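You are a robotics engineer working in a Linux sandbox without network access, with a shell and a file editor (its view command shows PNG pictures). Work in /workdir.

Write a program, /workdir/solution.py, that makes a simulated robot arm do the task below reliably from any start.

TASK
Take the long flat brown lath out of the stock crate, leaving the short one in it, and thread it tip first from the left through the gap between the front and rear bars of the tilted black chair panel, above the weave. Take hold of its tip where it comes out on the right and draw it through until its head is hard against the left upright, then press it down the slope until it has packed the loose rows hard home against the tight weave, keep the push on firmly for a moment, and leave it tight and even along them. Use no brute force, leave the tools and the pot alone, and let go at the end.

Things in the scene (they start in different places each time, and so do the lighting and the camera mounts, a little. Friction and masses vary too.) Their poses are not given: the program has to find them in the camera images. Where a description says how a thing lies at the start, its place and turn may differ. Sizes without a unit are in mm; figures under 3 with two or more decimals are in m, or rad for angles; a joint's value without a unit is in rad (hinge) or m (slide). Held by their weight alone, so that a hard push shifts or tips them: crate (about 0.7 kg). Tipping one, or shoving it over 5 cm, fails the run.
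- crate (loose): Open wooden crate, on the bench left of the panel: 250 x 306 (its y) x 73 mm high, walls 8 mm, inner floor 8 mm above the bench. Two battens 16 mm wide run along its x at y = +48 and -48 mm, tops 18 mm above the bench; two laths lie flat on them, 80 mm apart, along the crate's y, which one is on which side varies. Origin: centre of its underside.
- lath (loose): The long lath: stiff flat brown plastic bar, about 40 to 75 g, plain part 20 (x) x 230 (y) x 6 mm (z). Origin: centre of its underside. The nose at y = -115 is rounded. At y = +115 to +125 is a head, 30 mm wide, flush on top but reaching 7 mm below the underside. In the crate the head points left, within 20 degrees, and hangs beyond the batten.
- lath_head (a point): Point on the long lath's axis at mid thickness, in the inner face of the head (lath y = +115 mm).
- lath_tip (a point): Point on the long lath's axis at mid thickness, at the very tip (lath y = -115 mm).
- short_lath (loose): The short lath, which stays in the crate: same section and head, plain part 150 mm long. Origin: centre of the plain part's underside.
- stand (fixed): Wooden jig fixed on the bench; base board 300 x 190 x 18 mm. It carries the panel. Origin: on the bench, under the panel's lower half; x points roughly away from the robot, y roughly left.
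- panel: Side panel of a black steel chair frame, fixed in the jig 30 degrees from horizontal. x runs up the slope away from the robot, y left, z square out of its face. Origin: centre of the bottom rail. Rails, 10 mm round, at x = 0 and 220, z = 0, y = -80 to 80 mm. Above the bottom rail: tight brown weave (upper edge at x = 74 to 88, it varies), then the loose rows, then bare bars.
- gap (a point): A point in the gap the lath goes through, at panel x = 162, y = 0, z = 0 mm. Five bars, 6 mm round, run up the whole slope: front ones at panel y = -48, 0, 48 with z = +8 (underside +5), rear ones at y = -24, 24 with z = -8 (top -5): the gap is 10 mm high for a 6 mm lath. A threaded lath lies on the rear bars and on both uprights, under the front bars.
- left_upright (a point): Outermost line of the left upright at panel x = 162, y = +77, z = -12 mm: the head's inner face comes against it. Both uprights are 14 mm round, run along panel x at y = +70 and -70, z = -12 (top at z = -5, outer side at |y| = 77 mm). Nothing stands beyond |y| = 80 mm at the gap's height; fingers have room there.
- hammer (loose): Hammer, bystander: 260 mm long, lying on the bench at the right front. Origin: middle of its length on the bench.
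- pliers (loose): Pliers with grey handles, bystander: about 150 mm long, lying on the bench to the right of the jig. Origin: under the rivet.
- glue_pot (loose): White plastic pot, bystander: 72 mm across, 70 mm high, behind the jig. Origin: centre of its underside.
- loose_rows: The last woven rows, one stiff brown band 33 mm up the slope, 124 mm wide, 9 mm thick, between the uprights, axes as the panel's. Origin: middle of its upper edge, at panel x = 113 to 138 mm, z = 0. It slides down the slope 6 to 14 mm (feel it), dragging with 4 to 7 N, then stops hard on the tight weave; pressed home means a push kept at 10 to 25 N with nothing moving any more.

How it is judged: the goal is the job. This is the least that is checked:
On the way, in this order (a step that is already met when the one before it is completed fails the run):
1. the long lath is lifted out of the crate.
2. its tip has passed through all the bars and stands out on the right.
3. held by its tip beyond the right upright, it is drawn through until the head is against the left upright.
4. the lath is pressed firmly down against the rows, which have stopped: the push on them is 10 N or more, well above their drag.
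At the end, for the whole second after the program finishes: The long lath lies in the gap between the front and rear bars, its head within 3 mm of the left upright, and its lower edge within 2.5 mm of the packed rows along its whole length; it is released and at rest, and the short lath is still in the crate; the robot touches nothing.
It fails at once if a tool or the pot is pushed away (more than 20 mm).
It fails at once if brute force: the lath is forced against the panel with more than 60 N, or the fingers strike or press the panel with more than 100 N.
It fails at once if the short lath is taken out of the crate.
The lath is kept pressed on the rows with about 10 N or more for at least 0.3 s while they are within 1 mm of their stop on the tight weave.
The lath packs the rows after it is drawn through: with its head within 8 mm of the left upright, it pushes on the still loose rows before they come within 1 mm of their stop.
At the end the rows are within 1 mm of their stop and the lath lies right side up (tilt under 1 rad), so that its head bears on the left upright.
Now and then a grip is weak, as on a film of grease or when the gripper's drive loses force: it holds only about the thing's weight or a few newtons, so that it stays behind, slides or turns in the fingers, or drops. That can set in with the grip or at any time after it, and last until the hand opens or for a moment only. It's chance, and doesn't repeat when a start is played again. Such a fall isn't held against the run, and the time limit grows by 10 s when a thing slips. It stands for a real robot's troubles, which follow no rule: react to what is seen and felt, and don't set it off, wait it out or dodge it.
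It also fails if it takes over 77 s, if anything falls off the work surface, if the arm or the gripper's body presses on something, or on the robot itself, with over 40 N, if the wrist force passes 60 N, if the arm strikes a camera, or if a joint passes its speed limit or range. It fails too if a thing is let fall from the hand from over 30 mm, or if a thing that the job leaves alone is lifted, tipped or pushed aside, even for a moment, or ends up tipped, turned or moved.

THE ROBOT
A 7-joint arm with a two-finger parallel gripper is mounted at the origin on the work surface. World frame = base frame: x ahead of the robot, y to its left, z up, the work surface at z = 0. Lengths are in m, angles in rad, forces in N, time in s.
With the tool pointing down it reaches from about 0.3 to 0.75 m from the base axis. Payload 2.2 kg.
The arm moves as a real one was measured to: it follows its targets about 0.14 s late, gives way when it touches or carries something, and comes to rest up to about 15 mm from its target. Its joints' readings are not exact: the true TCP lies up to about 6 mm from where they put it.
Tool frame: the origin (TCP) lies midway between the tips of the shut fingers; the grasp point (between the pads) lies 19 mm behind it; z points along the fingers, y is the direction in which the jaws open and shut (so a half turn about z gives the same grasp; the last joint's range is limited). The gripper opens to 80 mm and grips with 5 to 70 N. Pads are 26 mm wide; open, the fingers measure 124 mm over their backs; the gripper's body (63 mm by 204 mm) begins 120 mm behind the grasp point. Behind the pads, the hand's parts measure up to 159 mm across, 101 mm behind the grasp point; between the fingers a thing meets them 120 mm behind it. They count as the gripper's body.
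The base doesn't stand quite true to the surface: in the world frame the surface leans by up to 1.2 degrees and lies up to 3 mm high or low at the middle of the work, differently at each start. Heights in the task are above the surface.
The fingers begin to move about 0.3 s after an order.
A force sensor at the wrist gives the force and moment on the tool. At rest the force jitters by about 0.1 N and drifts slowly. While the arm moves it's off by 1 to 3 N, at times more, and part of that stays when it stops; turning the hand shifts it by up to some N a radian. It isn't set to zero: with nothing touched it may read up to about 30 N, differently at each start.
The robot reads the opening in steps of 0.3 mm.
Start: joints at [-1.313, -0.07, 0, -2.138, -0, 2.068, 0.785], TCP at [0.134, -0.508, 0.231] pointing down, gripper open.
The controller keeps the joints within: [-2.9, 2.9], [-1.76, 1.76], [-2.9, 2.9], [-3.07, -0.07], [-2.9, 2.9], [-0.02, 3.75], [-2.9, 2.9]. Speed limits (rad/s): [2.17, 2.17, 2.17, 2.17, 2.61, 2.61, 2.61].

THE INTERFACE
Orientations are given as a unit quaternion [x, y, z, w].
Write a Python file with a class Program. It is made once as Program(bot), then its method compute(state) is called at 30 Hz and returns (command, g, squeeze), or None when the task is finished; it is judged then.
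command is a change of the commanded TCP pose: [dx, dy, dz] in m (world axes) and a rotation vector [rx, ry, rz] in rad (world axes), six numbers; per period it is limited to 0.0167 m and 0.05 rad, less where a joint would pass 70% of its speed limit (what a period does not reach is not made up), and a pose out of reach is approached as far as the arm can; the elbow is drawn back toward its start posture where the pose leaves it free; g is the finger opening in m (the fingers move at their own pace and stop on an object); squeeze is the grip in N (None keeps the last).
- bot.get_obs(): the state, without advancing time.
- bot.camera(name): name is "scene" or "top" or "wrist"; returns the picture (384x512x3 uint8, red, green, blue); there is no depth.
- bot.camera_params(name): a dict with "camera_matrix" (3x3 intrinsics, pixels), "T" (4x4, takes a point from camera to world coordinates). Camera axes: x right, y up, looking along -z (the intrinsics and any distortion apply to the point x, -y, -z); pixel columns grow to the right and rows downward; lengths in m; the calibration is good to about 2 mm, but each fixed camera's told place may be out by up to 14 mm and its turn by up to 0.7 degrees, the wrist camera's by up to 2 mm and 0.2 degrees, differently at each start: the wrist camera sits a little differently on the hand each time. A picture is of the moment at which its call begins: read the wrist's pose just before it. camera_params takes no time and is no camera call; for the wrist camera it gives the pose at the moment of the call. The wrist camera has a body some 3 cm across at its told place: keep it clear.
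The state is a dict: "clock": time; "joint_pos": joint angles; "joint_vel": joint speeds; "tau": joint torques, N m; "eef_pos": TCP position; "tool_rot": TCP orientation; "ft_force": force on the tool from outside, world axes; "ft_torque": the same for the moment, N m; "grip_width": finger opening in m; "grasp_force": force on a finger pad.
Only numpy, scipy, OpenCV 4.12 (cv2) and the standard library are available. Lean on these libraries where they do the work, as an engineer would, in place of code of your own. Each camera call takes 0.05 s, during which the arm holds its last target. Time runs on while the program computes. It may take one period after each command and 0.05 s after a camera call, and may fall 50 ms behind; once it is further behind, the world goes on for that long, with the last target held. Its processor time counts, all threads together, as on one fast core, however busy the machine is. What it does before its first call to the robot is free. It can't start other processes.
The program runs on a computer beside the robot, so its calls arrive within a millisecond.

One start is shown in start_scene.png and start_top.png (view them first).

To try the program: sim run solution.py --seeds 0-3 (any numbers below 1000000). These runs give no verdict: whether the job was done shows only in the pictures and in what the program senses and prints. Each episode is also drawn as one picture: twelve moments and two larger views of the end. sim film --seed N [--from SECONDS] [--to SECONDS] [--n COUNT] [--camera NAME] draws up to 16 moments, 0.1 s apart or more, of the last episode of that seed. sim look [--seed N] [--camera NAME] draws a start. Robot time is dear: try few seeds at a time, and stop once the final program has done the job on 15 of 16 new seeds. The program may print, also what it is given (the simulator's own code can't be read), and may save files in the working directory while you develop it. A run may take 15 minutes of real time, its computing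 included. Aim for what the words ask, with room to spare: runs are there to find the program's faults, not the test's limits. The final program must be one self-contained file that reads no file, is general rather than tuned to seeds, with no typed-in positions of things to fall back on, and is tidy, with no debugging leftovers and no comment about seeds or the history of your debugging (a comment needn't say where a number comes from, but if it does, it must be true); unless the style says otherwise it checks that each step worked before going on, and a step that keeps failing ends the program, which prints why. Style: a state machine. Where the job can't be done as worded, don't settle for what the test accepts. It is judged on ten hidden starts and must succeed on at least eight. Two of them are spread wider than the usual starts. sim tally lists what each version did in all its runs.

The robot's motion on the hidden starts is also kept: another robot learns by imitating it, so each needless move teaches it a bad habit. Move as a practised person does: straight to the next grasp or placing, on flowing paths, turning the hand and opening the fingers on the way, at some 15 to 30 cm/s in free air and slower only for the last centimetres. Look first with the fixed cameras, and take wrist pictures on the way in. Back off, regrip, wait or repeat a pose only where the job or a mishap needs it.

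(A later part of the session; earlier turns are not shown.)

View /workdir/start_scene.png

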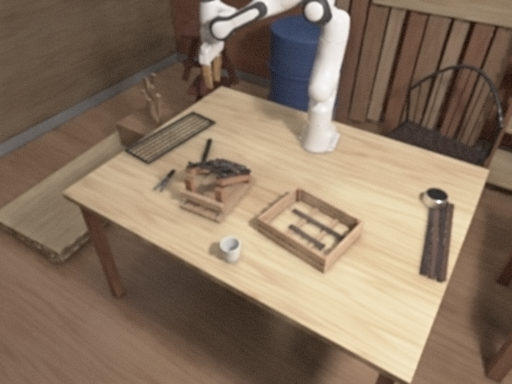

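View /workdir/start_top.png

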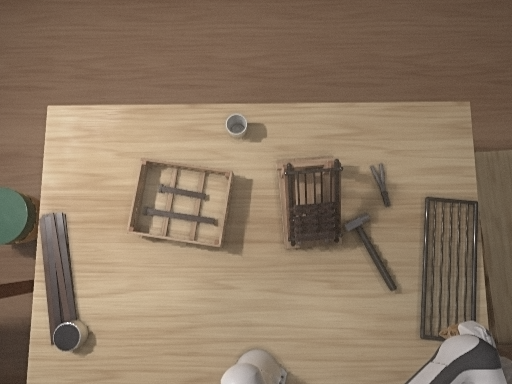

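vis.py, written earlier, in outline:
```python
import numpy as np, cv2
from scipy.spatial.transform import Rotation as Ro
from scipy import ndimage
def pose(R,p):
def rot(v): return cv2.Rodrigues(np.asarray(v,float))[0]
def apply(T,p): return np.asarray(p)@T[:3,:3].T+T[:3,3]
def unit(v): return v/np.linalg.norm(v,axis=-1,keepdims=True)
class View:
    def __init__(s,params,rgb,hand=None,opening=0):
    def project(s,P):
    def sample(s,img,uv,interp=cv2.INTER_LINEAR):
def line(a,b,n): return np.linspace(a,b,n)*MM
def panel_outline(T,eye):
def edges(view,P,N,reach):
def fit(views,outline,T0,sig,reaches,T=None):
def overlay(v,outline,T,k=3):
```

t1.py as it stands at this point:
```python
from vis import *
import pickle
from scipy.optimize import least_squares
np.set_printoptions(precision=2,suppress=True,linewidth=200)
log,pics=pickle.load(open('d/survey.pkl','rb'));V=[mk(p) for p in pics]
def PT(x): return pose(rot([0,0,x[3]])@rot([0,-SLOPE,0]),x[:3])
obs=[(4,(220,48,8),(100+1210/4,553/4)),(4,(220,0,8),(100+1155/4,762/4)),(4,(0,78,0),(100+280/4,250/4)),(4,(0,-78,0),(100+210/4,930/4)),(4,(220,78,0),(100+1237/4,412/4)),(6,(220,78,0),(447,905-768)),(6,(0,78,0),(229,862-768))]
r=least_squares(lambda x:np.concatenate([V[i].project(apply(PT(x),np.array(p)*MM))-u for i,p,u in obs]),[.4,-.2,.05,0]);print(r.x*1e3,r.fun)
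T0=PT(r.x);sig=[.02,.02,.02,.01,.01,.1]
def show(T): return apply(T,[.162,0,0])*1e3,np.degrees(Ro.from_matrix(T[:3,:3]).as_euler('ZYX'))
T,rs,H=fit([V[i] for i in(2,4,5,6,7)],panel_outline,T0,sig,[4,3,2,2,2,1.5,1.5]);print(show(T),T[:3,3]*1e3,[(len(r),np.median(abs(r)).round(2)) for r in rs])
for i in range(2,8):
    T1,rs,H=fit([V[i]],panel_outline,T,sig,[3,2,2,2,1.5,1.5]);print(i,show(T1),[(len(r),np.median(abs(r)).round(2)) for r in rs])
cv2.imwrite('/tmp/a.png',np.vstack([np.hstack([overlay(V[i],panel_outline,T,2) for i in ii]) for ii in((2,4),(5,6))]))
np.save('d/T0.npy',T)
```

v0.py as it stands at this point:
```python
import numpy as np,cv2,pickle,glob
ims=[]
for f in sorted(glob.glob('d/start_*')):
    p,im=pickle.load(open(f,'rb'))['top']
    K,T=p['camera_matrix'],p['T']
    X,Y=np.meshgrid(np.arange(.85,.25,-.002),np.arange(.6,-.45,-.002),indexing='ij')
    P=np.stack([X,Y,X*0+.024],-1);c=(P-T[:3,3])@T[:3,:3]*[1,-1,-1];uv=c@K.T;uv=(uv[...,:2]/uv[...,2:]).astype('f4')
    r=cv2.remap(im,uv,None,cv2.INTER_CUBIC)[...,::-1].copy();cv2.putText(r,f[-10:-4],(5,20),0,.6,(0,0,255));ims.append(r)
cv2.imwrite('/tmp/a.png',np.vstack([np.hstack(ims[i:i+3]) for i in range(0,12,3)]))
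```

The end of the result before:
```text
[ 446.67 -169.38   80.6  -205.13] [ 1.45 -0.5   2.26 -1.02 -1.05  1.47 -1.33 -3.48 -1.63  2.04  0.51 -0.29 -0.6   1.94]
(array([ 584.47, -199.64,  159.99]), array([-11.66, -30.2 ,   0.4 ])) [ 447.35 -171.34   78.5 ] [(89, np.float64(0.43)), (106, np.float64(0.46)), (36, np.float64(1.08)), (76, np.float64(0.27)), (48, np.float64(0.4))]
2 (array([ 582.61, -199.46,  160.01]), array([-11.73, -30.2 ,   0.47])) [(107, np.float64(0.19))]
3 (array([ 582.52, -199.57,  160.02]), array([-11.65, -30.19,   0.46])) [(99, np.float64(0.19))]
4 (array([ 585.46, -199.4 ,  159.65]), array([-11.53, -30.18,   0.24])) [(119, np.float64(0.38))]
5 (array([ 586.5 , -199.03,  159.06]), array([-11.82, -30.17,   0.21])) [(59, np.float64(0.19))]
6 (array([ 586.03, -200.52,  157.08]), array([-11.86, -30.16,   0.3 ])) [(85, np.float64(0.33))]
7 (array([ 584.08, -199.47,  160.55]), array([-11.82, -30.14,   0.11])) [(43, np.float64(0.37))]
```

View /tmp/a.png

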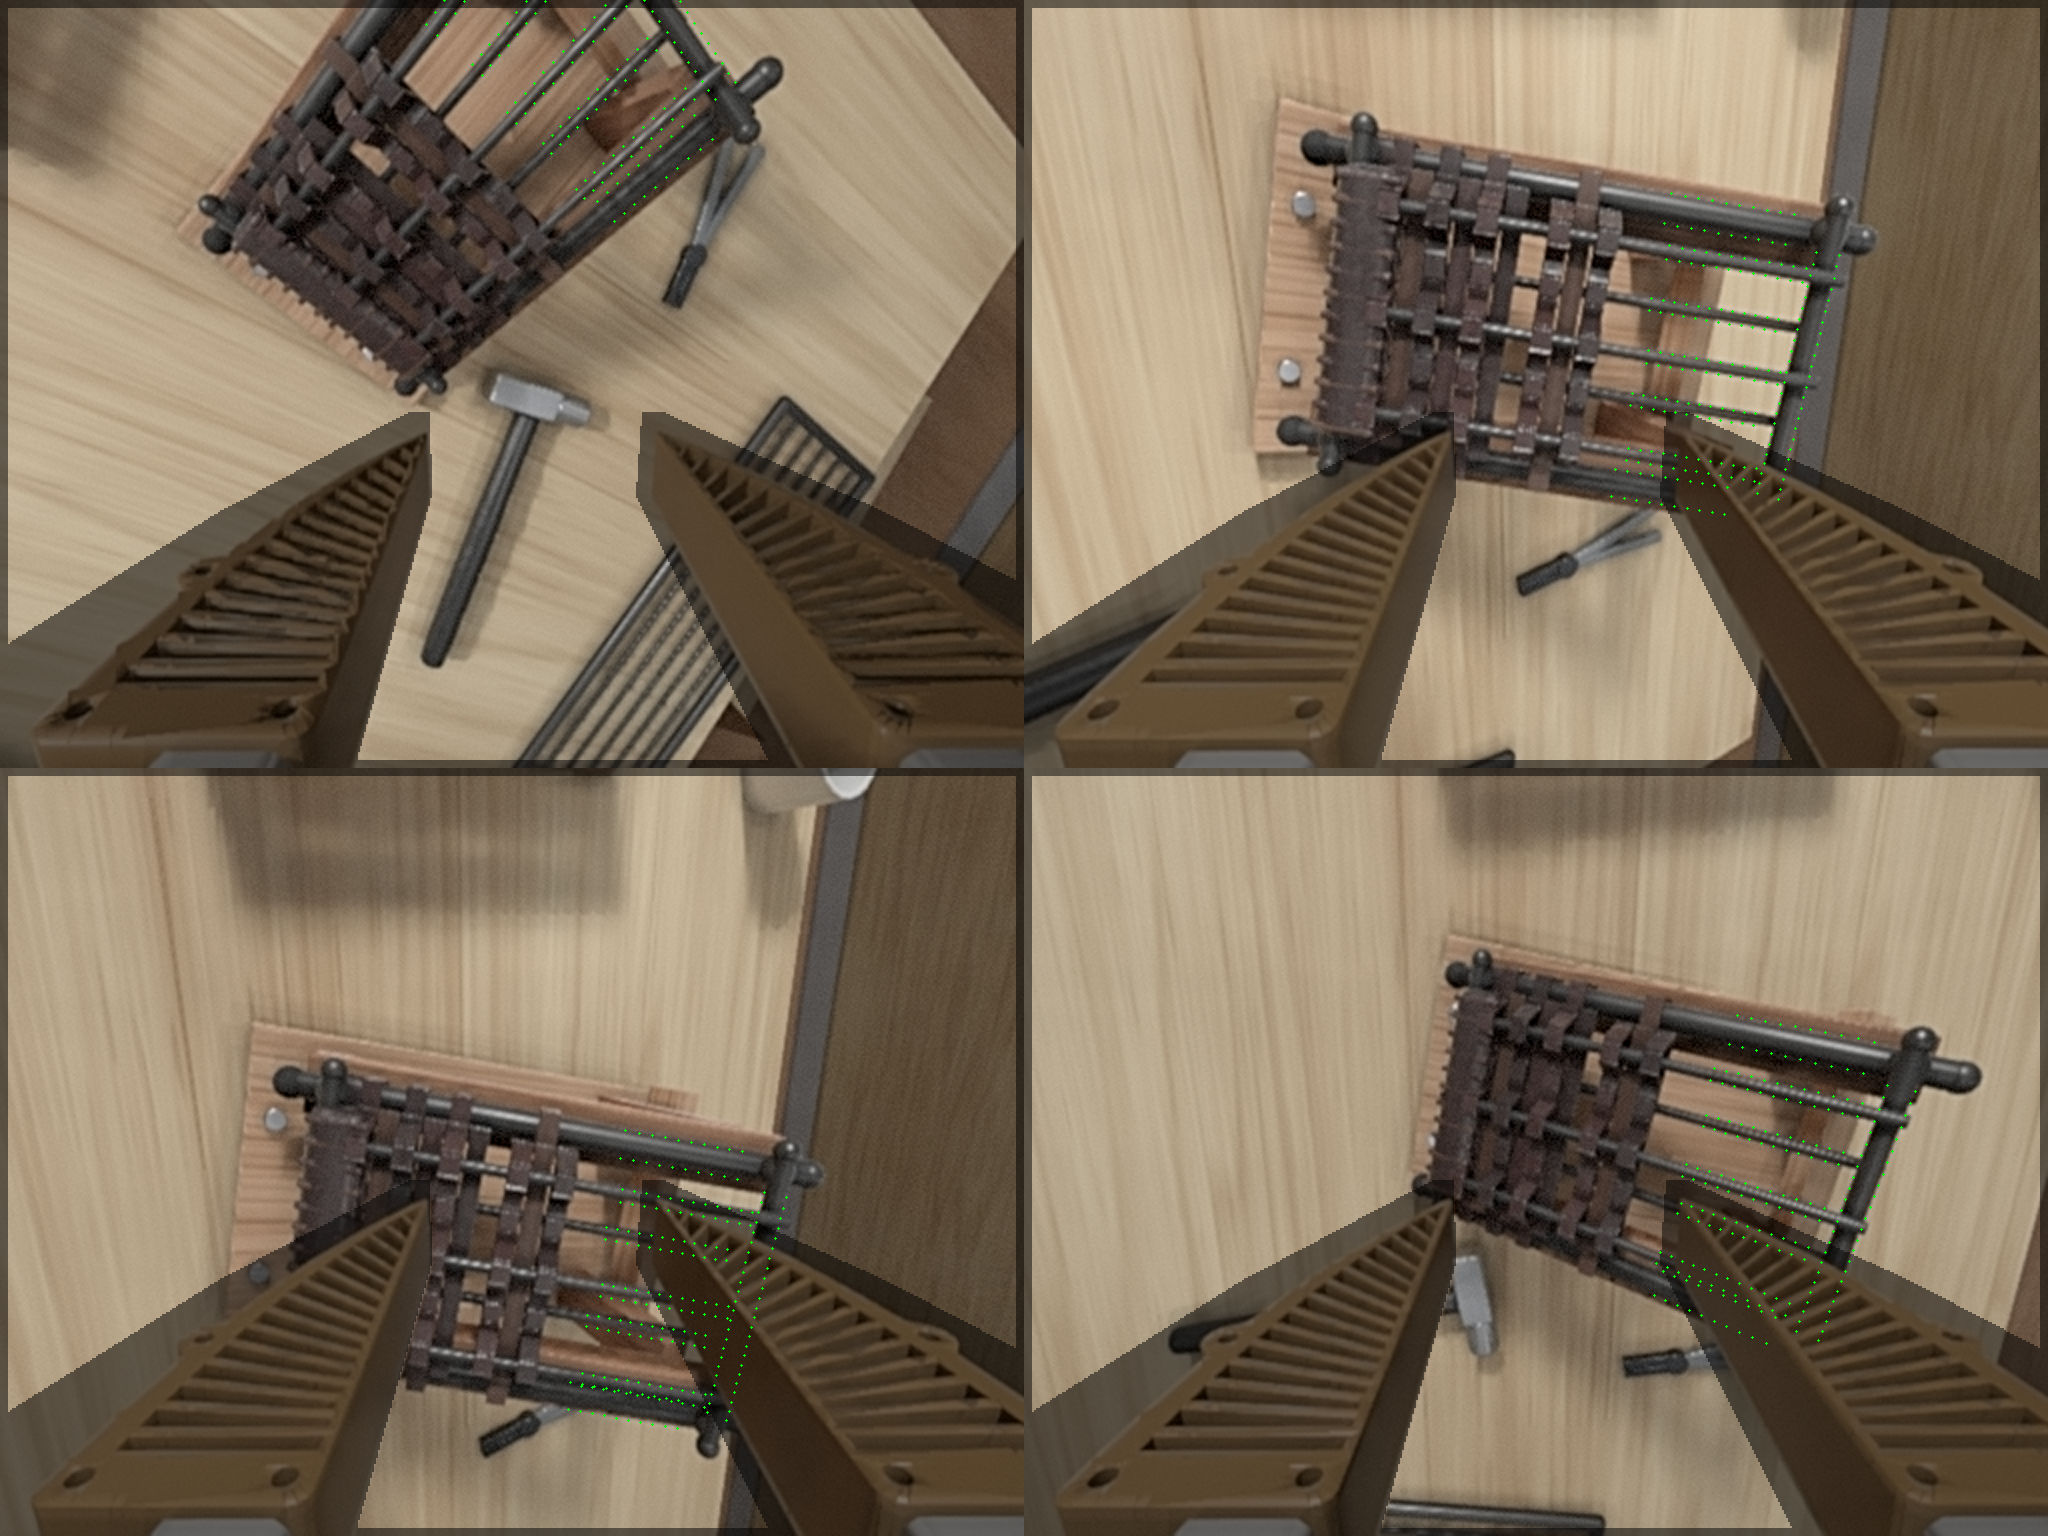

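```bash
cd /workdir; cat > t2.py <<'E'
import vis
from vis import *
import pickle
from scipy.optimize import least_squares
np.set_printoptions(precision=2,suppress=True,linewidth=200)
log,pics=pickle.load(open('d/survey.pkl','rb'));V=[mk(p) for p in pics]
T0=np.load('d/T0.npy');sig=[.02,.02,.02,.01,.01,.1]
def setk(k):
    yk,rk,xa,xb,ru=k
    vis.KNOBS[:]=[((x,s*yk,0),rk,s*90-80,s*90+80) for x in(0,220) for s in(-1,1)]+[((x,s*70,-12),ru,a-90,a+90) for x,a in((xa,180),(xb,0)) for s in(-1,1)]
def show(T): return apply(T,[.162,0,0])*1e3,np.degrees(Ro.from_matrix(T[:3,:3]).as_euler('ZYX'))
k=np.array([78,6,-20,240,8.]);ids=[1,2,3,4,5,6,7]
Ts={i:fit([V[i]],panel_outline,T0,sig,[3,2,2])[0] for i in ids}
for reach in(5,4,3,3,2,2,2):
    setk(k);M={}
    for i in ids:
        P,N=panel_outline(Ts[i],V[i].eye);M[i]=edges(V[i],apply(Ts[i],P),N@Ts[i][:3,:3].T,reach if reach<3 else 3)
    def upd(i,d): return pose(rot(d[3:]*1e-2)@Ts[i][:3,:3],Ts[i][:3,3]+d[:3]*1e-3)
    def f(x):
        setk(x[:5]);r=[]
        for j,i in enumerate(ids):
            d=x[5+6*j:11+6*j];T=upd(i,d);P,_=panel_outline(Ts[i],V[i].eye);ok,m,n,w=M[i]
            r+=[(((m-V[i].project(apply(T,P)))*n).sum(1)*np.sqrt(abs(w)))[ok],d*.1]
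        return np.concatenate(r)
    x=least_squares(f,np.r_[k,np.zeros(6*len(ids))],loss='cauchy',f_scale=.5).x;k=x[:5];print(k)
    Ts={i:upd(i,x[5+6*j:11+6*j]) for j,i in enumerate(ids)}
setk(k)
for i in ids:
    T1,rs,H=fit([V[i]],panel_outline,T0,sig,[3,2,2,2,1.5,1.5]);Ts[i]=T1;print(i,show(T1),[(len(r),np.median(abs(r)).round(2)) for r in rs],np.sqrt(np.diag(np.linalg.inv(H)))*1e3*.4)
cv2.imwrite('/tmp/a.png',np.vstack([np.hstack([overlay(V[i],panel_outline,Ts[i],3)[:800,200:1450] for i in ii]) for ii in((2,),(4,))]))
E
python3 t2.py
```

View /tmp/a.png

```text
[ 80.16   5.73 -24.35 240.     6.85]
[ 80.44   5.9  -24.59 239.3    7.48]
[ 80.43   5.93 -24.47 239.15   7.56]
[ 80.47   5.9  -24.3  239.05   7.63]
[ 80.48   5.89 -24.38 239.06   7.64]
[ 80.46   5.91 -24.33 239.07   7.66]
[ 80.5    5.89 -24.33 239.1    7.63]
1 (array([ 580.95, -197.82,  163.45]), array([-11.53, -30.21,   0.42])) [(19, np.float64(0.16))] [0.21 0.31 0.93 3.96 3.94 2.76]
2 (array([ 582.23, -199.3 ,  160.37]), array([-11.88, -29.88,   0.73])) [(134, np.float64(0.19))] [0.12 0.1  0.23 1.93 2.38 1.31]
3 (array([ 582.21, -199.43,  160.34]), array([-11.86, -29.87,   0.7 ])) [(145, np.float64(0.18))] [0.12 0.1  0.23 1.87 2.31 1.28]
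4 (array([ 584.97, -199.2 ,  160.05]), array([-11.69, -29.92,   0.3 ])) [(145, np.float64(0.37))] [0.12 0.12 0.33 2.2  2.45 1.48]
5 (array([ 585.59, -198.6 ,  159.36]), array([-11.75, -29.8 ,   0.41])) [(94, np.float64(0.37))] [0.19 0.18 0.52 1.84 3.34 1.51]
6 (array([ 584.45, -199.8 ,  159.72]), array([-11.69, -29.87,   0.52])) [(109, np.float64(0.18))] [0.15 0.14 0.27 2.62 2.55 1.67]
7 (array([ 584.14, -199.51,  160.29]), array([-11.64, -29.98,   0.15])) [(75, np.float64(0.23))] [0.17 0.18 0.33 2.33 2.92 1.84]
```

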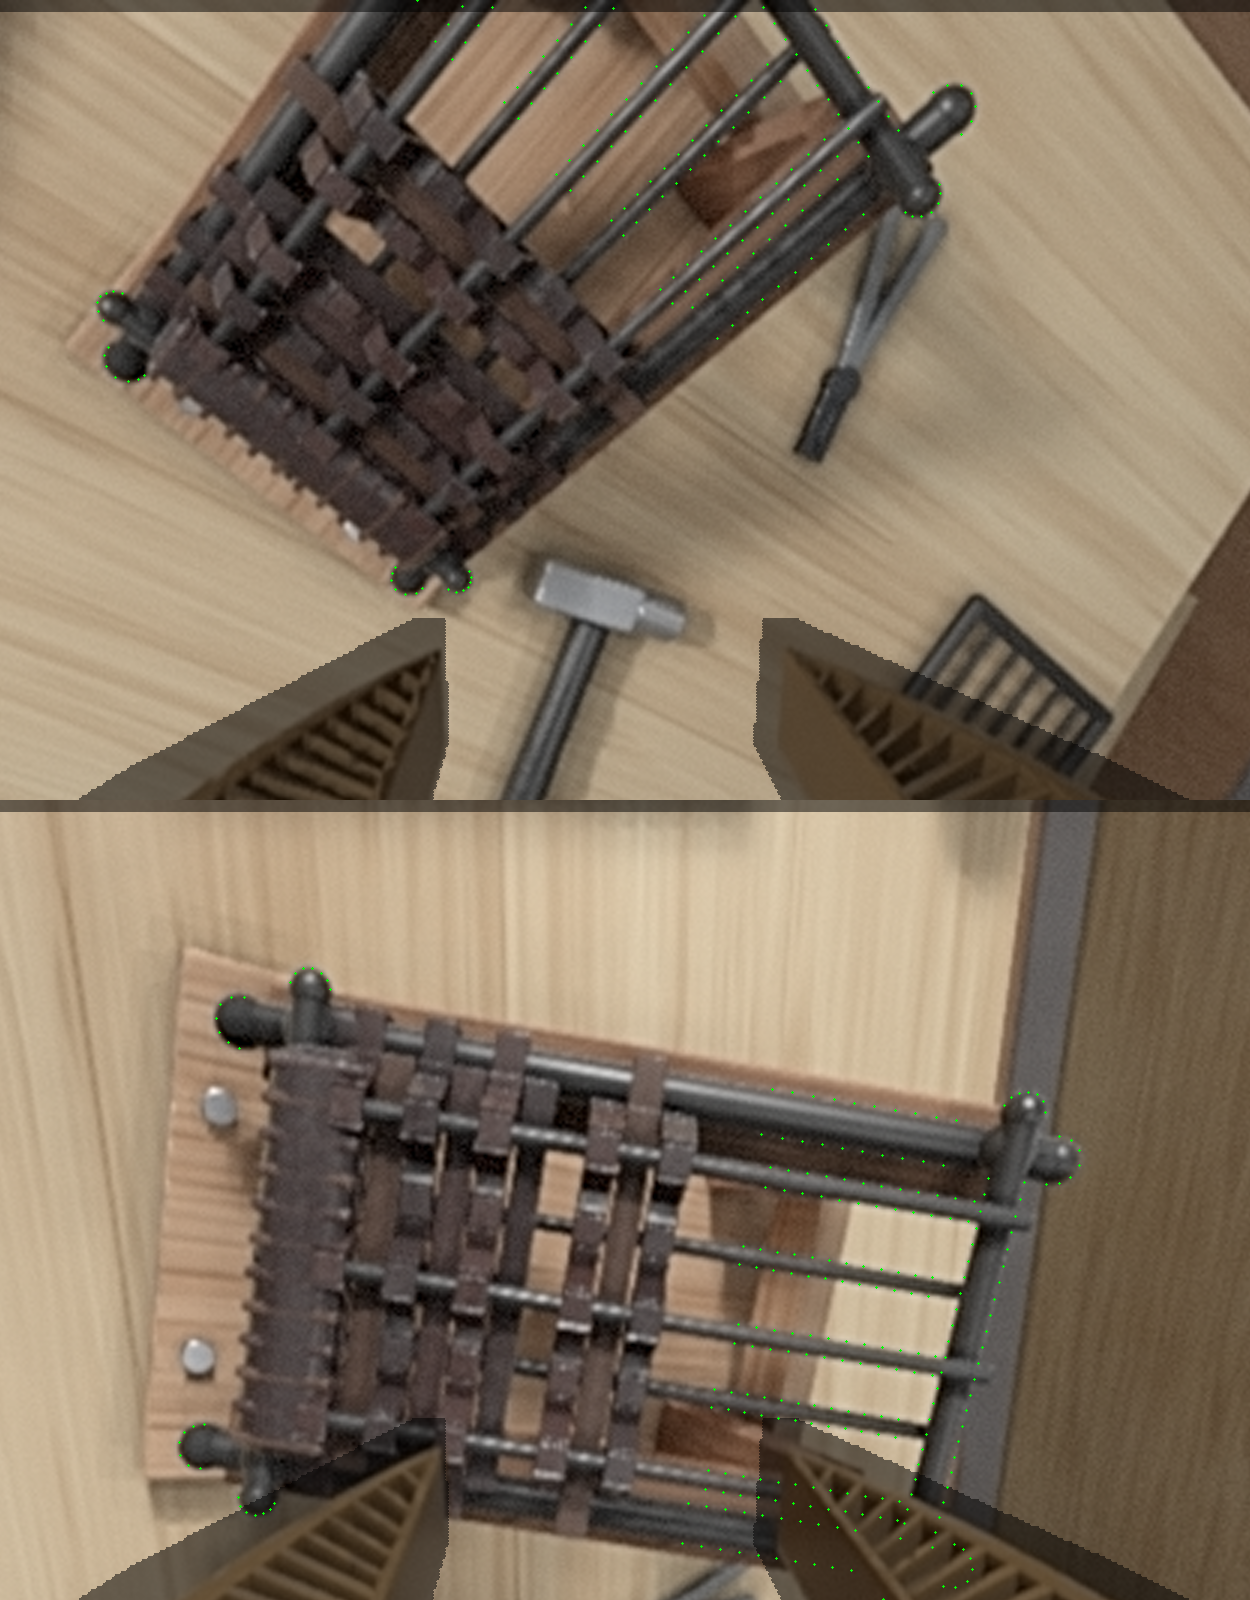

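```bash
cd /workdir; cat > p1.py <<'E'
"""Thread the long lath through the chair panel, draw it home and pack the loose rows.

The top camera finds the panel and the lath roughly; wrist pictures taken on the way fix them by
fitting their outlines.  The job itself is a state machine (see Program).
"""
import cv2
import numpy as np
from scipy.interpolate import BSpline
from scipy.spatial.transform import Rotation

cv2.setNumThreads(1)

MM = 1e-3
PERIOD = 1 / 30
X, Y, Z = np.eye(3)

# Panel (mm, in its own frame).
SLOPE = np.radians(30)
PANEL_HEIGHT = 79                    # bottom rail above the bench
BARS = ((48, 8), (24, -8), (0, 8), (-24, -8), (-48, 8))      # (y, z), in the order they are passed
BED_Z = -5                           # top of the rear bars and uprights
UPRIGHT_SIDE = 77
ROWS_HALF_WIDTH = 62

# Lath (mm, in its own frame).
LATH_END = 115
LATH_HEIGHT = 18                     # underside above the bench, in the crate
HEAD_GRIP = 98                       # middle of the pads when it is held by the head end
GRIP_DEPTH = 5                       # finger tips below its underside

# Hand pointing down, jaws along x, wrist camera on the left.
DOWN = np.array([[0., 1, 0], [1, 0, 0], [0, 0, -1]])


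# ---------------------------------------------------------------- geometry

def pose(R=np.eye(3), p=(0, 0, 0)):
    T = np.eye(4)
    T[:3, :3], T[:3, 3] = R, p
    return T


def rot(vector):
    return cv2.Rodrigues(np.asarray(vector, float))[0]


def rotvec(R):
    return Rotation.from_matrix(R).as_rotvec()


def shift(x=0, y=0, z=0, yaw=0):
    """A pose from a place in mm and a turn about z."""
    return pose(rot(Z * yaw), np.array([x, y, z]) * MM)


def apply(T, points):
    return np.asarray(points) @ T[:3, :3].T + T[:3, 3]


def inv(T):
    return np.linalg.inv(T)


def unit(v):
    return v / np.linalg.norm(v, axis=-1, keepdims=True)


def yaw_of(T):
    return np.arctan2(-T[0, 1], T[1, 1])


def raised(T, mm):
    return shift(z=mm) @ T


def mean_pose(poses, weights):
    R = Rotation.from_matrix([T[:3, :3] for T in poses]).mean(weights).as_matrix()
    return pose(R, np.average([T[:3, 3] for T in poses], axis=0, weights=weights))


def grid(xs, ys, z):
    """Points in m from coordinates in mm."""
    return np.array([(x, y, z) for x in xs for y in ys]) * MM


def span(half, step):
    return np.arange(-half, half + step / 2, step)


def grip_at(y):
    """The hand's pose in the lath's frame when it holds the lath at y (mm)."""
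    return shift(y=y, z=-GRIP_DEPTH) @ pose(DOWN)


# ---------------------------------------------------------------- vision

class View:
    """A picture with its camera.  Wood is bright in it; the panel and the laths are dark."""

    def __init__(self, params, rgb, hand=None, opening=0.0):
        T = params["T"]
        self.eye = T[:3, 3]
        self.matrix = params["camera_matrix"] @ np.diag([1., -1, -1]) @ inv(T)[:3]
        red, blue = rgb[..., 0].astype(np.float32), rgb[..., 2].astype(np.float32)
        self.wood = cv2.GaussianBlur(red - 0.5 * blue, (0, 0), 0.6)
        self.tone = np.log(np.maximum(cv2.GaussianBlur(red - 0.8 * blue, (0, 0), 0.8), 0) + 12)
        self.free = np.zeros(red.shape, np.uint8)
        self.free[4:-4, 4:-4] = 1
        if hand is not None:
            self.mask_fingers(hand, opening)

    def mask_fingers(self, hand, opening):
        profile = ((-2, 3), (5, 3), (-2, -125), (33, -70), (46, -125))
        for side in (-1, 1):
            corners = [(x, side * (opening / MM / 2 + y), z) for x in (-16, 16) for y, z in profile]
            uv = self.project(apply(hand, np.array(corners) * MM))
            cv2.fillConvexPoly(self.free, cv2.convexHull(uv.astype(np.int32)), 0)

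    def project(self, points):
        uv = cv2.perspectiveTransform(points.reshape(1, -1, 3), self.matrix)
        return uv.reshape(points.shape[:-1] + (2,))

    def sample(self, image, uv):
        """Values of the image at a 2-D array of pixels, and which of them are in plain sight."""
        uv = uv.astype(np.float32)
        return (cv2.remap(image, uv, None, cv2.INTER_LINEAR),
                cv2.remap(self.free, uv, None, cv2.INTER_NEAREST) > 0)

    def sees(self, points):
        """The share of the points that are in plain sight."""
        return self.sample(self.tone, self.project(points[None]))[1].mean()

    def search(self, pattern, T, axes, xs, ys, yaws):
        """Slide (mm) and turn a (dark, light) point pattern about T, in the xy plane of `axes`.

        Returns the pose with the best contrast, and that contrast.
        """
        steps = grid(xs, ys, 0) @ axes.T
        best = (T, -np.inf)
        for yaw in yaws:
            turned = pose(rot(axes[:, 2] * yaw) @ T[:3, :3], T[:3, 3])
            means = []
            for points in pattern:
                tone, seen = self.sample(self.tone, self.project(apply(turned, points) + steps[:, None]))
                count = seen.sum(1)
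                means.append(np.where(count > 0.3 * len(points), (tone * seen).sum(1) / (count + 1e-6), np.nan))
            score = np.nan_to_num(means[1] - means[0], nan=-1)
            if score.max() > best[1]:
                best = pose(p=steps[score.argmax()]) @ turned, score.max()
        return best

    def edges(self, points, normals, reach):
        """Dark-to-light edges within `reach` pixels of outline points, along their normals.

        Returns which points are in sight, which have an edge, the edges' offsets, their strengths
        and the normals in the picture.
        """
        uv = self.project(points)
        direction = unit(self.project(points + normals * MM) - uv)
        along = span(reach + 1, 0.5)
        profile, seen = self.sample(self.wood, uv[:, None] + along[:, None] * direction[:, None])
        slope, along = profile[:, 2:] - profile[:, :-2], along[1:-1]
        peak = (slope * np.exp(-0.5 * (along / (1.5 * reach)) ** 2))[:, 1:-1].argmax(1) + 1
        before, at, after = (slope[np.arange(len(uv)), peak + k] for k in (-1, 0, 1))
        offset = along[peak] + 0.25 * (before - after) / np.minimum(before - 2 * at + after, -1e-3)
        seen = seen.all(1)
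        found = seen & (at > 4) & (at >= before) & (at >= after)
        return seen, found, offset, np.minimum(at / 20, 1), direction


def fit_outline(views, outline, prior, sigma, start=None, reaches=(4, 3, 2, 2, 1.5)):
    """Robust Gauss-Newton fit of a thing's outline to the edges in the views.

    sigma is the prior's spread (m, rad) along and about the thing's own axes.  Returns the pose,
    the number of outline points that lie on an edge, and their share of those in sight.
    """
    T = prior if start is None else start
    for reach in reaches:
        away = inv(prior) @ T
        hessian = np.diag(0.25 / np.square(sigma))
        gradient = -hessian @ np.r_[away[:3, 3], rotvec(away[:3, :3])]
        matched = in_sight = 0
        for view in views:
            local, normals = outline(apply(inv(T), view.eye))
            points = apply(T, local)
            seen, ok, offset, weight, direction = view.edges(points, normals @ T[:3, :3].T, reach)
            moved = view.project(points + T[:3, :3].T[:, None] * 1e-4) - view.project(points)
            rate = (moved * direction).sum(-1).T / 1e-4
            jacobian = np.c_[rate, np.cross(local, rate)][ok]
            weight = (weight / (1 + (offset / (0.3 * reach)) ** 2))[ok]
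            hessian += jacobian.T @ (jacobian * weight[:, None])
            gradient += jacobian.T @ (weight * offset[ok])
            matched += np.sum(abs(offset[ok]) < 1)
            in_sight += seen.sum()
        step = np.linalg.solve(hessian, gradient)
        T = T @ pose(rot(step[3:]), step[:3])
    return T, matched, matched / max(in_sight, 1)


def panel_outline(eye):
    """Silhouette points and outward normals of the bare rods and the frame's end knobs."""
    rods = [((145, y, z), (208, y, z), 3, 12) for y, z in BARS]
    rods += [((145, y, -12), (205, y, -12), 7, 8) for y in (-70, 70)]
    rods += [((220, -60, 0), (220, 60, 0), 5, 20)]
    knobs = [((x, 80.5 * side, 0), 5.9, 90 * side) for x in (0, 220) for side in (-1, 1)]
    knobs += [((x, y, -12), 7.6, facing) for x, facing in ((-24.3, 180), (239.1, 0)) for y in (-70, 70)]
    points, normals = [], []
    for start, end, radius, count in rods:
        axis = np.linspace(start, end, count) * MM
        across = unit(np.cross(axis[-1] - axis[0], eye - axis))
        points += [axis + radius * MM * across, axis - radius * MM * across]
        normals += [across, -across]
    for centre, radius, facing in knobs:
        centre = np.array(centre) * MM
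        sight = unit(eye - centre)
        angle = np.radians(facing + span(81, 27))
        out = np.c_[np.cos(angle), np.sin(angle), 0 * angle]
        out = unit(out - np.outer(out @ sight, sight))
        points.append(centre + radius * MM * out)
        normals.append(out)
    return np.vstack(points), np.vstack(normals)


def lath_outline(eye, stations=span(108, 6)):
    """Silhouette points and outward normals of the long lath; its sides at y = stations (mm)."""
    eye = eye / MM
    points, normals = [], []
    for side in (-1, 1):
        points.append(grid([10 * side], stations, 0 if eye[0] * side > 10 else 6))
        points.append(grid([15 * side], (118, 120, 122), -7 if eye[0] * side > 15 else 6))
        normals += [X * side] * (len(stations) + 3)
    points.append(grid(span(12, 3), [125], -7 if eye[1] > 125 else 6))
    normals += [Y] * 9
    nose = unit(np.cross(eye - (0, -112, 3), -X))
    points.append(grid(span(7, 2), [-112], 3) + 3 * MM * nose)
    normals += [nose] * 8
    return np.vstack(points), np.array(normals)


PANEL_PATTERN = (
    np.vstack([grid(range(5, 70, 16), span(54, 27), 4), grid(range(0, 240, 20), (-70, 70), -12),
               grid([220], span(72, 12), 0)] + [grid(range(148, 210, 20), [y], z) for y, z in BARS]),
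    np.vstack([grid(range(0, 240, 20), (-98, 98), -12), grid((-40, 240), span(48, 16), -12),
               grid(range(148, 210, 15), span(36, 24), 0)]))
LATH_PATTERN = (
    np.vstack([grid((-5, 5), span(110, 20), 6), grid(span(10, 5), (-110, 120), 6)]),
    np.vstack([grid((-17, 17), span(100, 20), 6), grid(span(10, 5), (-123, 133), 6)]))


def find_panel(top):
    """The panel's rough pose in the top view: the largest dark patch, then the whole frame."""
    xs, ys = np.arange(250, 800, 5), np.arange(-480, 400, 5)
    plane = grid(xs, ys, PANEL_HEIGHT + 30).reshape(len(xs), len(ys), 3)
    tone, seen = top.sample(top.tone, top.project(plane))
    patch = cv2.blur(np.where(seen, tone, tone.max()), (25, 25))
    weave = plane.reshape(-1, 3)[patch.argmin()]
    centred = [points - (0.06, 0, 0) for points in PANEL_PATTERN]
    T = pose(rot(-Y * SLOPE), weave)
    T, _ = top.search(centred, T, np.eye(3), span(36, 6), span(24, 6), span(0.6, 0.06))
    T, score = top.search(centred, T, np.eye(3), span(6, 2), span(6, 2), span(0.06, 0.015))
    return T @ shift(x=-60), score


def find_lath(top, centre, radius, yaws):
    """The long lath's rough pose in the top view: a dark strip of its length between light wood."""
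    step = 4
    across = span(radius + 140, step)
    plane = np.dstack(np.meshgrid(across, across, [6.], indexing="ij")) * MM
    within = np.linalg.norm(plane, axis=-1) < radius * MM
    strip = np.r_[[-0.5] * 5, np.ones(60), [-0.5] * 5][None] / 60
    best = (None, -np.inf)
    for yaw in yaws:
        T = pose(rot(Z * yaw), (centre[0], centre[1], LATH_HEIGHT * MM))
        tone, seen = top.sample(top.tone, top.project(plane @ T[:3, :3].T + T[:3, 3]))
        ridge = np.minimum(np.roll(tone, 5, 0), np.roll(tone, -5, 0)) - tone
        score = cv2.filter2D(np.clip(ridge, -0.2, 0.8) * seen, -1, strip) * within
        if score.max() > best[1]:
            x, y, _ = plane.reshape(-1, 3)[score.argmax()] / MM
            best = T @ shift(x, y - 3), score.max()
    T, _ = top.search(LATH_PATTERN, best[0], np.eye(3), span(4, 2), span(10, 2), span(0.06, 0.015))
    return T, best[1]


def rows_edge(view, panel):
    """Panel x (mm) of the loose rows' upper edge, or None if it is not in sight."""
    xs = np.arange(100, 148, 0.5)
    lines = np.stack([grid(xs, [y], 0) for y in (-36, -14, -10, 10, 14, 36)])
    tone, seen = view.sample(view.tone, view.project(apply(panel, lines)))
    tone = tone[seen.all(1)]
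    if len(tone) < 3:
        return None
    profile = np.median(tone, axis=0)
    dark = np.flatnonzero(profile < (np.percentile(profile, 15) + np.median(profile[-12:])) / 2)
    return xs[dark[-1]] if len(dark) and 108 < xs[dark[-1]] < 143 else None
E
cat > t3.py <<'E'
from p1 import *
import pickle,glob,time
np.set_printoptions(precision=2,suppress=True,linewidth=200)
def overlay(v,rgb,items,k=2):
    im=cv2.resize(rgb[...,::-1],None,fx=k,fy=k,interpolation=cv2.INTER_CUBIC)
    for outline,T in items:
      P,N=outline(apply(inv(T),v.eye))
      for u in v.project(apply(T,P)):
        if abs(u).max()<2000: cv2.circle(im,tuple(np.round((u+.5)*k-.5).astype(int)),1,(0,255,0),-1)
    return im
def show(T): return T[:3,3]*1e3,np.degrees(Rotation.from_matrix(T[:3,:3]).as_euler('ZYX'))
if __name__=='__main__':
  ims=[]
  for f in sorted(glob.glob('d/start_*')):
    p,im=pickle.load(open(f,'rb'))['top'];t=time.time();v=View(p,im);P,s=find_panel(v);t1=time.time()
    L,s2=find_lath(v,apply(P,[.08,.42,0]),260,span(.55,.055));print(f,show(P),s,show(L),s2,(inv(P)@L)[:3,3],t1-t,time.time()-t1)
    ims.append(overlay(v,im,[(panel_outline,P),(lath_outline,L)])[220:520,140:780])
    if '120cbc' in f:P0,L0=P,L
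  cv2.imwrite('/tmp/a.png',np.vstack([np.hstack(ims[i:i+3]) for i in range(0,12,3)]))
  log,pics=pickle.load(open('d/survey.pkl','rb'))
  V=[View(p,im,pose(Rotation.from_quat(o['tool_rot']).as_matrix(),o['eef_pos']),o['grip_width']) for o,p,im in pics]
  for i in range(1,8):
    t=time.time();T,s=V[i].search(PANEL_PATTERN,P0,np.eye(3),span(30,3),span(30,3),span(.06,.03));t1=time.time()
    T,n,sh=fit_outline([V[i]],panel_outline,T,[.02,.02,.02,.01,.01,.1]);print(i,s,show(T),n,sh,rows_edge(V[i],T),t1-t,time.time()-t1)
  for ids in([8],[9],[10],[11],[8,9,11]):
    T,s=V[ids[-1]].search(LATH_PATTERN,L0,np.eye(3),span(30,3),span(30,3),span(.06,.03))
    T,n,sh=fit_outline([V[i] for i in ids],lath_outline,T,[.02,.02,.006,.012,.005,.1]);print(ids,s,show(T),n,sh)
E
python3 t3.py
```

View /tmp/a.png

```text
d/start_09907c.pkl (array([ 443.62, -168.23,   79.  ]), array([ -8.59, -30.  ,  -0.  ])) 0.6788734801130518 (array([463.92, 195.42,  18.  ]), array([-8.02,  0.  ,  0.  ])) 0.5958737 [-0.06  0.36 -0.04] 0.024516820907592773 0.032790422439575195
d/start_0f4aa0.pkl (array([ 375.74, -186.47,   79.  ]), array([ -9.45, -30.  ,   0.  ])) 0.7560629375823038 (array([411.99, 206.24,  18.  ]), array([-8.59,  0.  ,  0.  ])) 0.5789566 [-0.06  0.39 -0.04] 0.01844501495361328 0.02335524559020996
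d/start_120cbc.pkl (array([ 392.41, -246.22,   79.  ]), array([  6.88, -30.  ,   0.  ])) 0.6871338818622785 (array([491.45, 196.78,  18.  ]), array([6.3, 0. , 0. ])) 0.5584019 [ 0.1   0.43 -0.13] 0.017375707626342773 0.03248119354248047
d/start_3075f4.pkl (array([ 479.51, -149.99,   79.  ]), array([  7.73, -30.  ,   0.  ])) 0.6865179275484348 (array([627.3 , 188.93,  18.  ]), array([-4.87,  0.  ,  0.  ])) 0.5645616 [ 0.14  0.32 -0.15] 0.01737666130065918 0.023128509521484375
d/start_458b06.pkl (array([ 511.18, -155.11,   79.  ]), array([ -4.3, -30. ,   0. ])) 0.6907954709145083 (array([586.54, 191.85,  18.  ]), array([-12.61,   0.  ,   0.  ])) 0.5593648 [ 0.01  0.35 -0.08] 0.01687002182006836 0.025525808334350586
d/start_546be6.pkl (array([448.88,  11.7 ,  79.  ]), array([ 10.31, -30.  ,   0.  ])) 0.7776955563386965 (array([468.12, 360.88,  18.  ]), array([-2.29,  0.  ,  0.  ])) 0.5444705 [ 0.04  0.34 -0.09] 0.01742243766784668 0.023263216018676758
d/start_5d2899.pkl (array([ 479.13, -176.12,   79.  ]), array([  3.44, -30.  ,  -0.  ])) 0.7443314637829594 (array([593.46, 228.45,  18.  ]), array([-8.02,  0.  ,  0.  ])) 0.5840673 [ 0.09  0.4  -0.12] 0.01701521873474121 0.02265143394470215
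d/start_73cd25.pkl (array([ 398.51, -211.01,   79.  ]), array([ -7.73, -30.  ,   0.  ])) 0.5606457851936191 (array([404.53, 167.35,  18.  ]), array([6.3, 0. , 0. ])) 0.47335482 [-0.07  0.38 -0.03] 0.017616748809814453 0.03261160850524902
d/start_7d3ee2.pkl (array([ 421.06, -155.44,   79.  ]), array([ -1.72, -30.  ,   0.  ])) 0.4844342815584195 (array([562.22, 252.01,  18.  ]), array([-2.29,  0.  ,  0.  ])) 0.4713159 [ 0.08  0.41 -0.12] 0.01632404327392578 0.021379709243774414
d/start_92d1b8.pkl (array([ 458.74, -143.47,   79.  ]), array([ -9.45, -30.  ,   0.  ])) 0.7062857981252377 (array([597.57, 251.84,  18.  ]), array([-12.61,   0.  ,   0.  ])) 0.61507934 [ 0.03  0.41 -0.09] 0.015537023544311523 0.02445697784423828
d/start_94b042.pkl (array([ 516.32, -166.55,   79.  ]), array([ -6.02, -30.  ,  -0.  ])) 0.7008535469326076 (array([530.59, 187.71,  18.  ]), array([6.3, 0. , 0. ])) 0.65622777 [-0.05  0.35 -0.04] 0.042177677154541016 0.024320125579833984
d/start_f6112e.pkl (array([ 449.02, -168.93,   79.  ]), array([-11.17, -30.  ,   0.  ])) 0.6395697663535262 (array([584.56, 229.81,  18.  ]), array([1.43, 0.  , 0.  ])) 0.59214956 [ 0.02  0.42 -0.08] 0.01750493049621582 0.03274345397949219
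1 0.47755009757356737 (array([ 415.35, -230.74,   80.29]), array([ 10.18, -30.  ,   0.06])) 1 0.030303030303030304 None 0.008487701416015625 0.0061838626861572266
2 0.3296115305933558 (array([ 427.34, -208.09,   80.25]), array([  3.57, -29.95,   1.8 ])) 24 0.13186813186813187 139.5 0.007422685623168945 0.007178544998168945
3 0.3438075968800667 (array([ 424.42, -206.09,   78.95]), array([  2.81, -29.9 ,   2.05])) 30 0.1595744680851064 141.0 0.006584644317626953 0.006168842315673828
4 0.24928560542342293 (array([ 409.05, -214.44,   78.49]), array([  7.96, -29.95,   0.57])) 18 0.09045226130653267 None 0.007181406021118164 0.00661778450012207
5 0.3424644992933854 (array([ 418.47, -211.65,   81.  ]), array([  3.58, -30.18,   0.75])) 22 0.13580246913580246 141.5 0.006773471832275391 0.0059986114501953125
6 0.27315394689416106 (array([ 420.13, -210.26,   82.04]), array([  4.49, -30.01,   2.02])) 22 0.1506849315068493 None 0.00695490837097168 0.006030559539794922
7 0.3050731908546176 (array([ 423.61, -231.1 ,   77.64]), array([ 10.81, -29.78,  -0.17])) 21 0.16535433070866143 136.0 0.0069942474365234375 0.006581544876098633
[8] 0.4071036510313326 (array([499.25, 197.  ,  20.4 ]), array([3.25, 0.01, 0.01])) 38 0.59375
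[9] 0.4577682507375993 (array([499.94, 198.04,  18.22]), array([ 2.98, -0.  , -0.02])) 55 0.5670103092783505
[10] 0.4614969489012486 (array([500.48, 195.03,  13.87]), array([3.06, 0.02, 0.31])) 62 0.6391752577319587
[11] 0.44109587118985916 (array([500.81, 197.07,  16.74]), array([ 3.  ,  0.  , -0.02])) 58 0.5979381443298969
[8, 9, 11] 0.44109587118985916 (array([499.72, 198.95,  21.58]), array([ 3.08, -0.02,  0.65])) 142 0.5503875968992248
```

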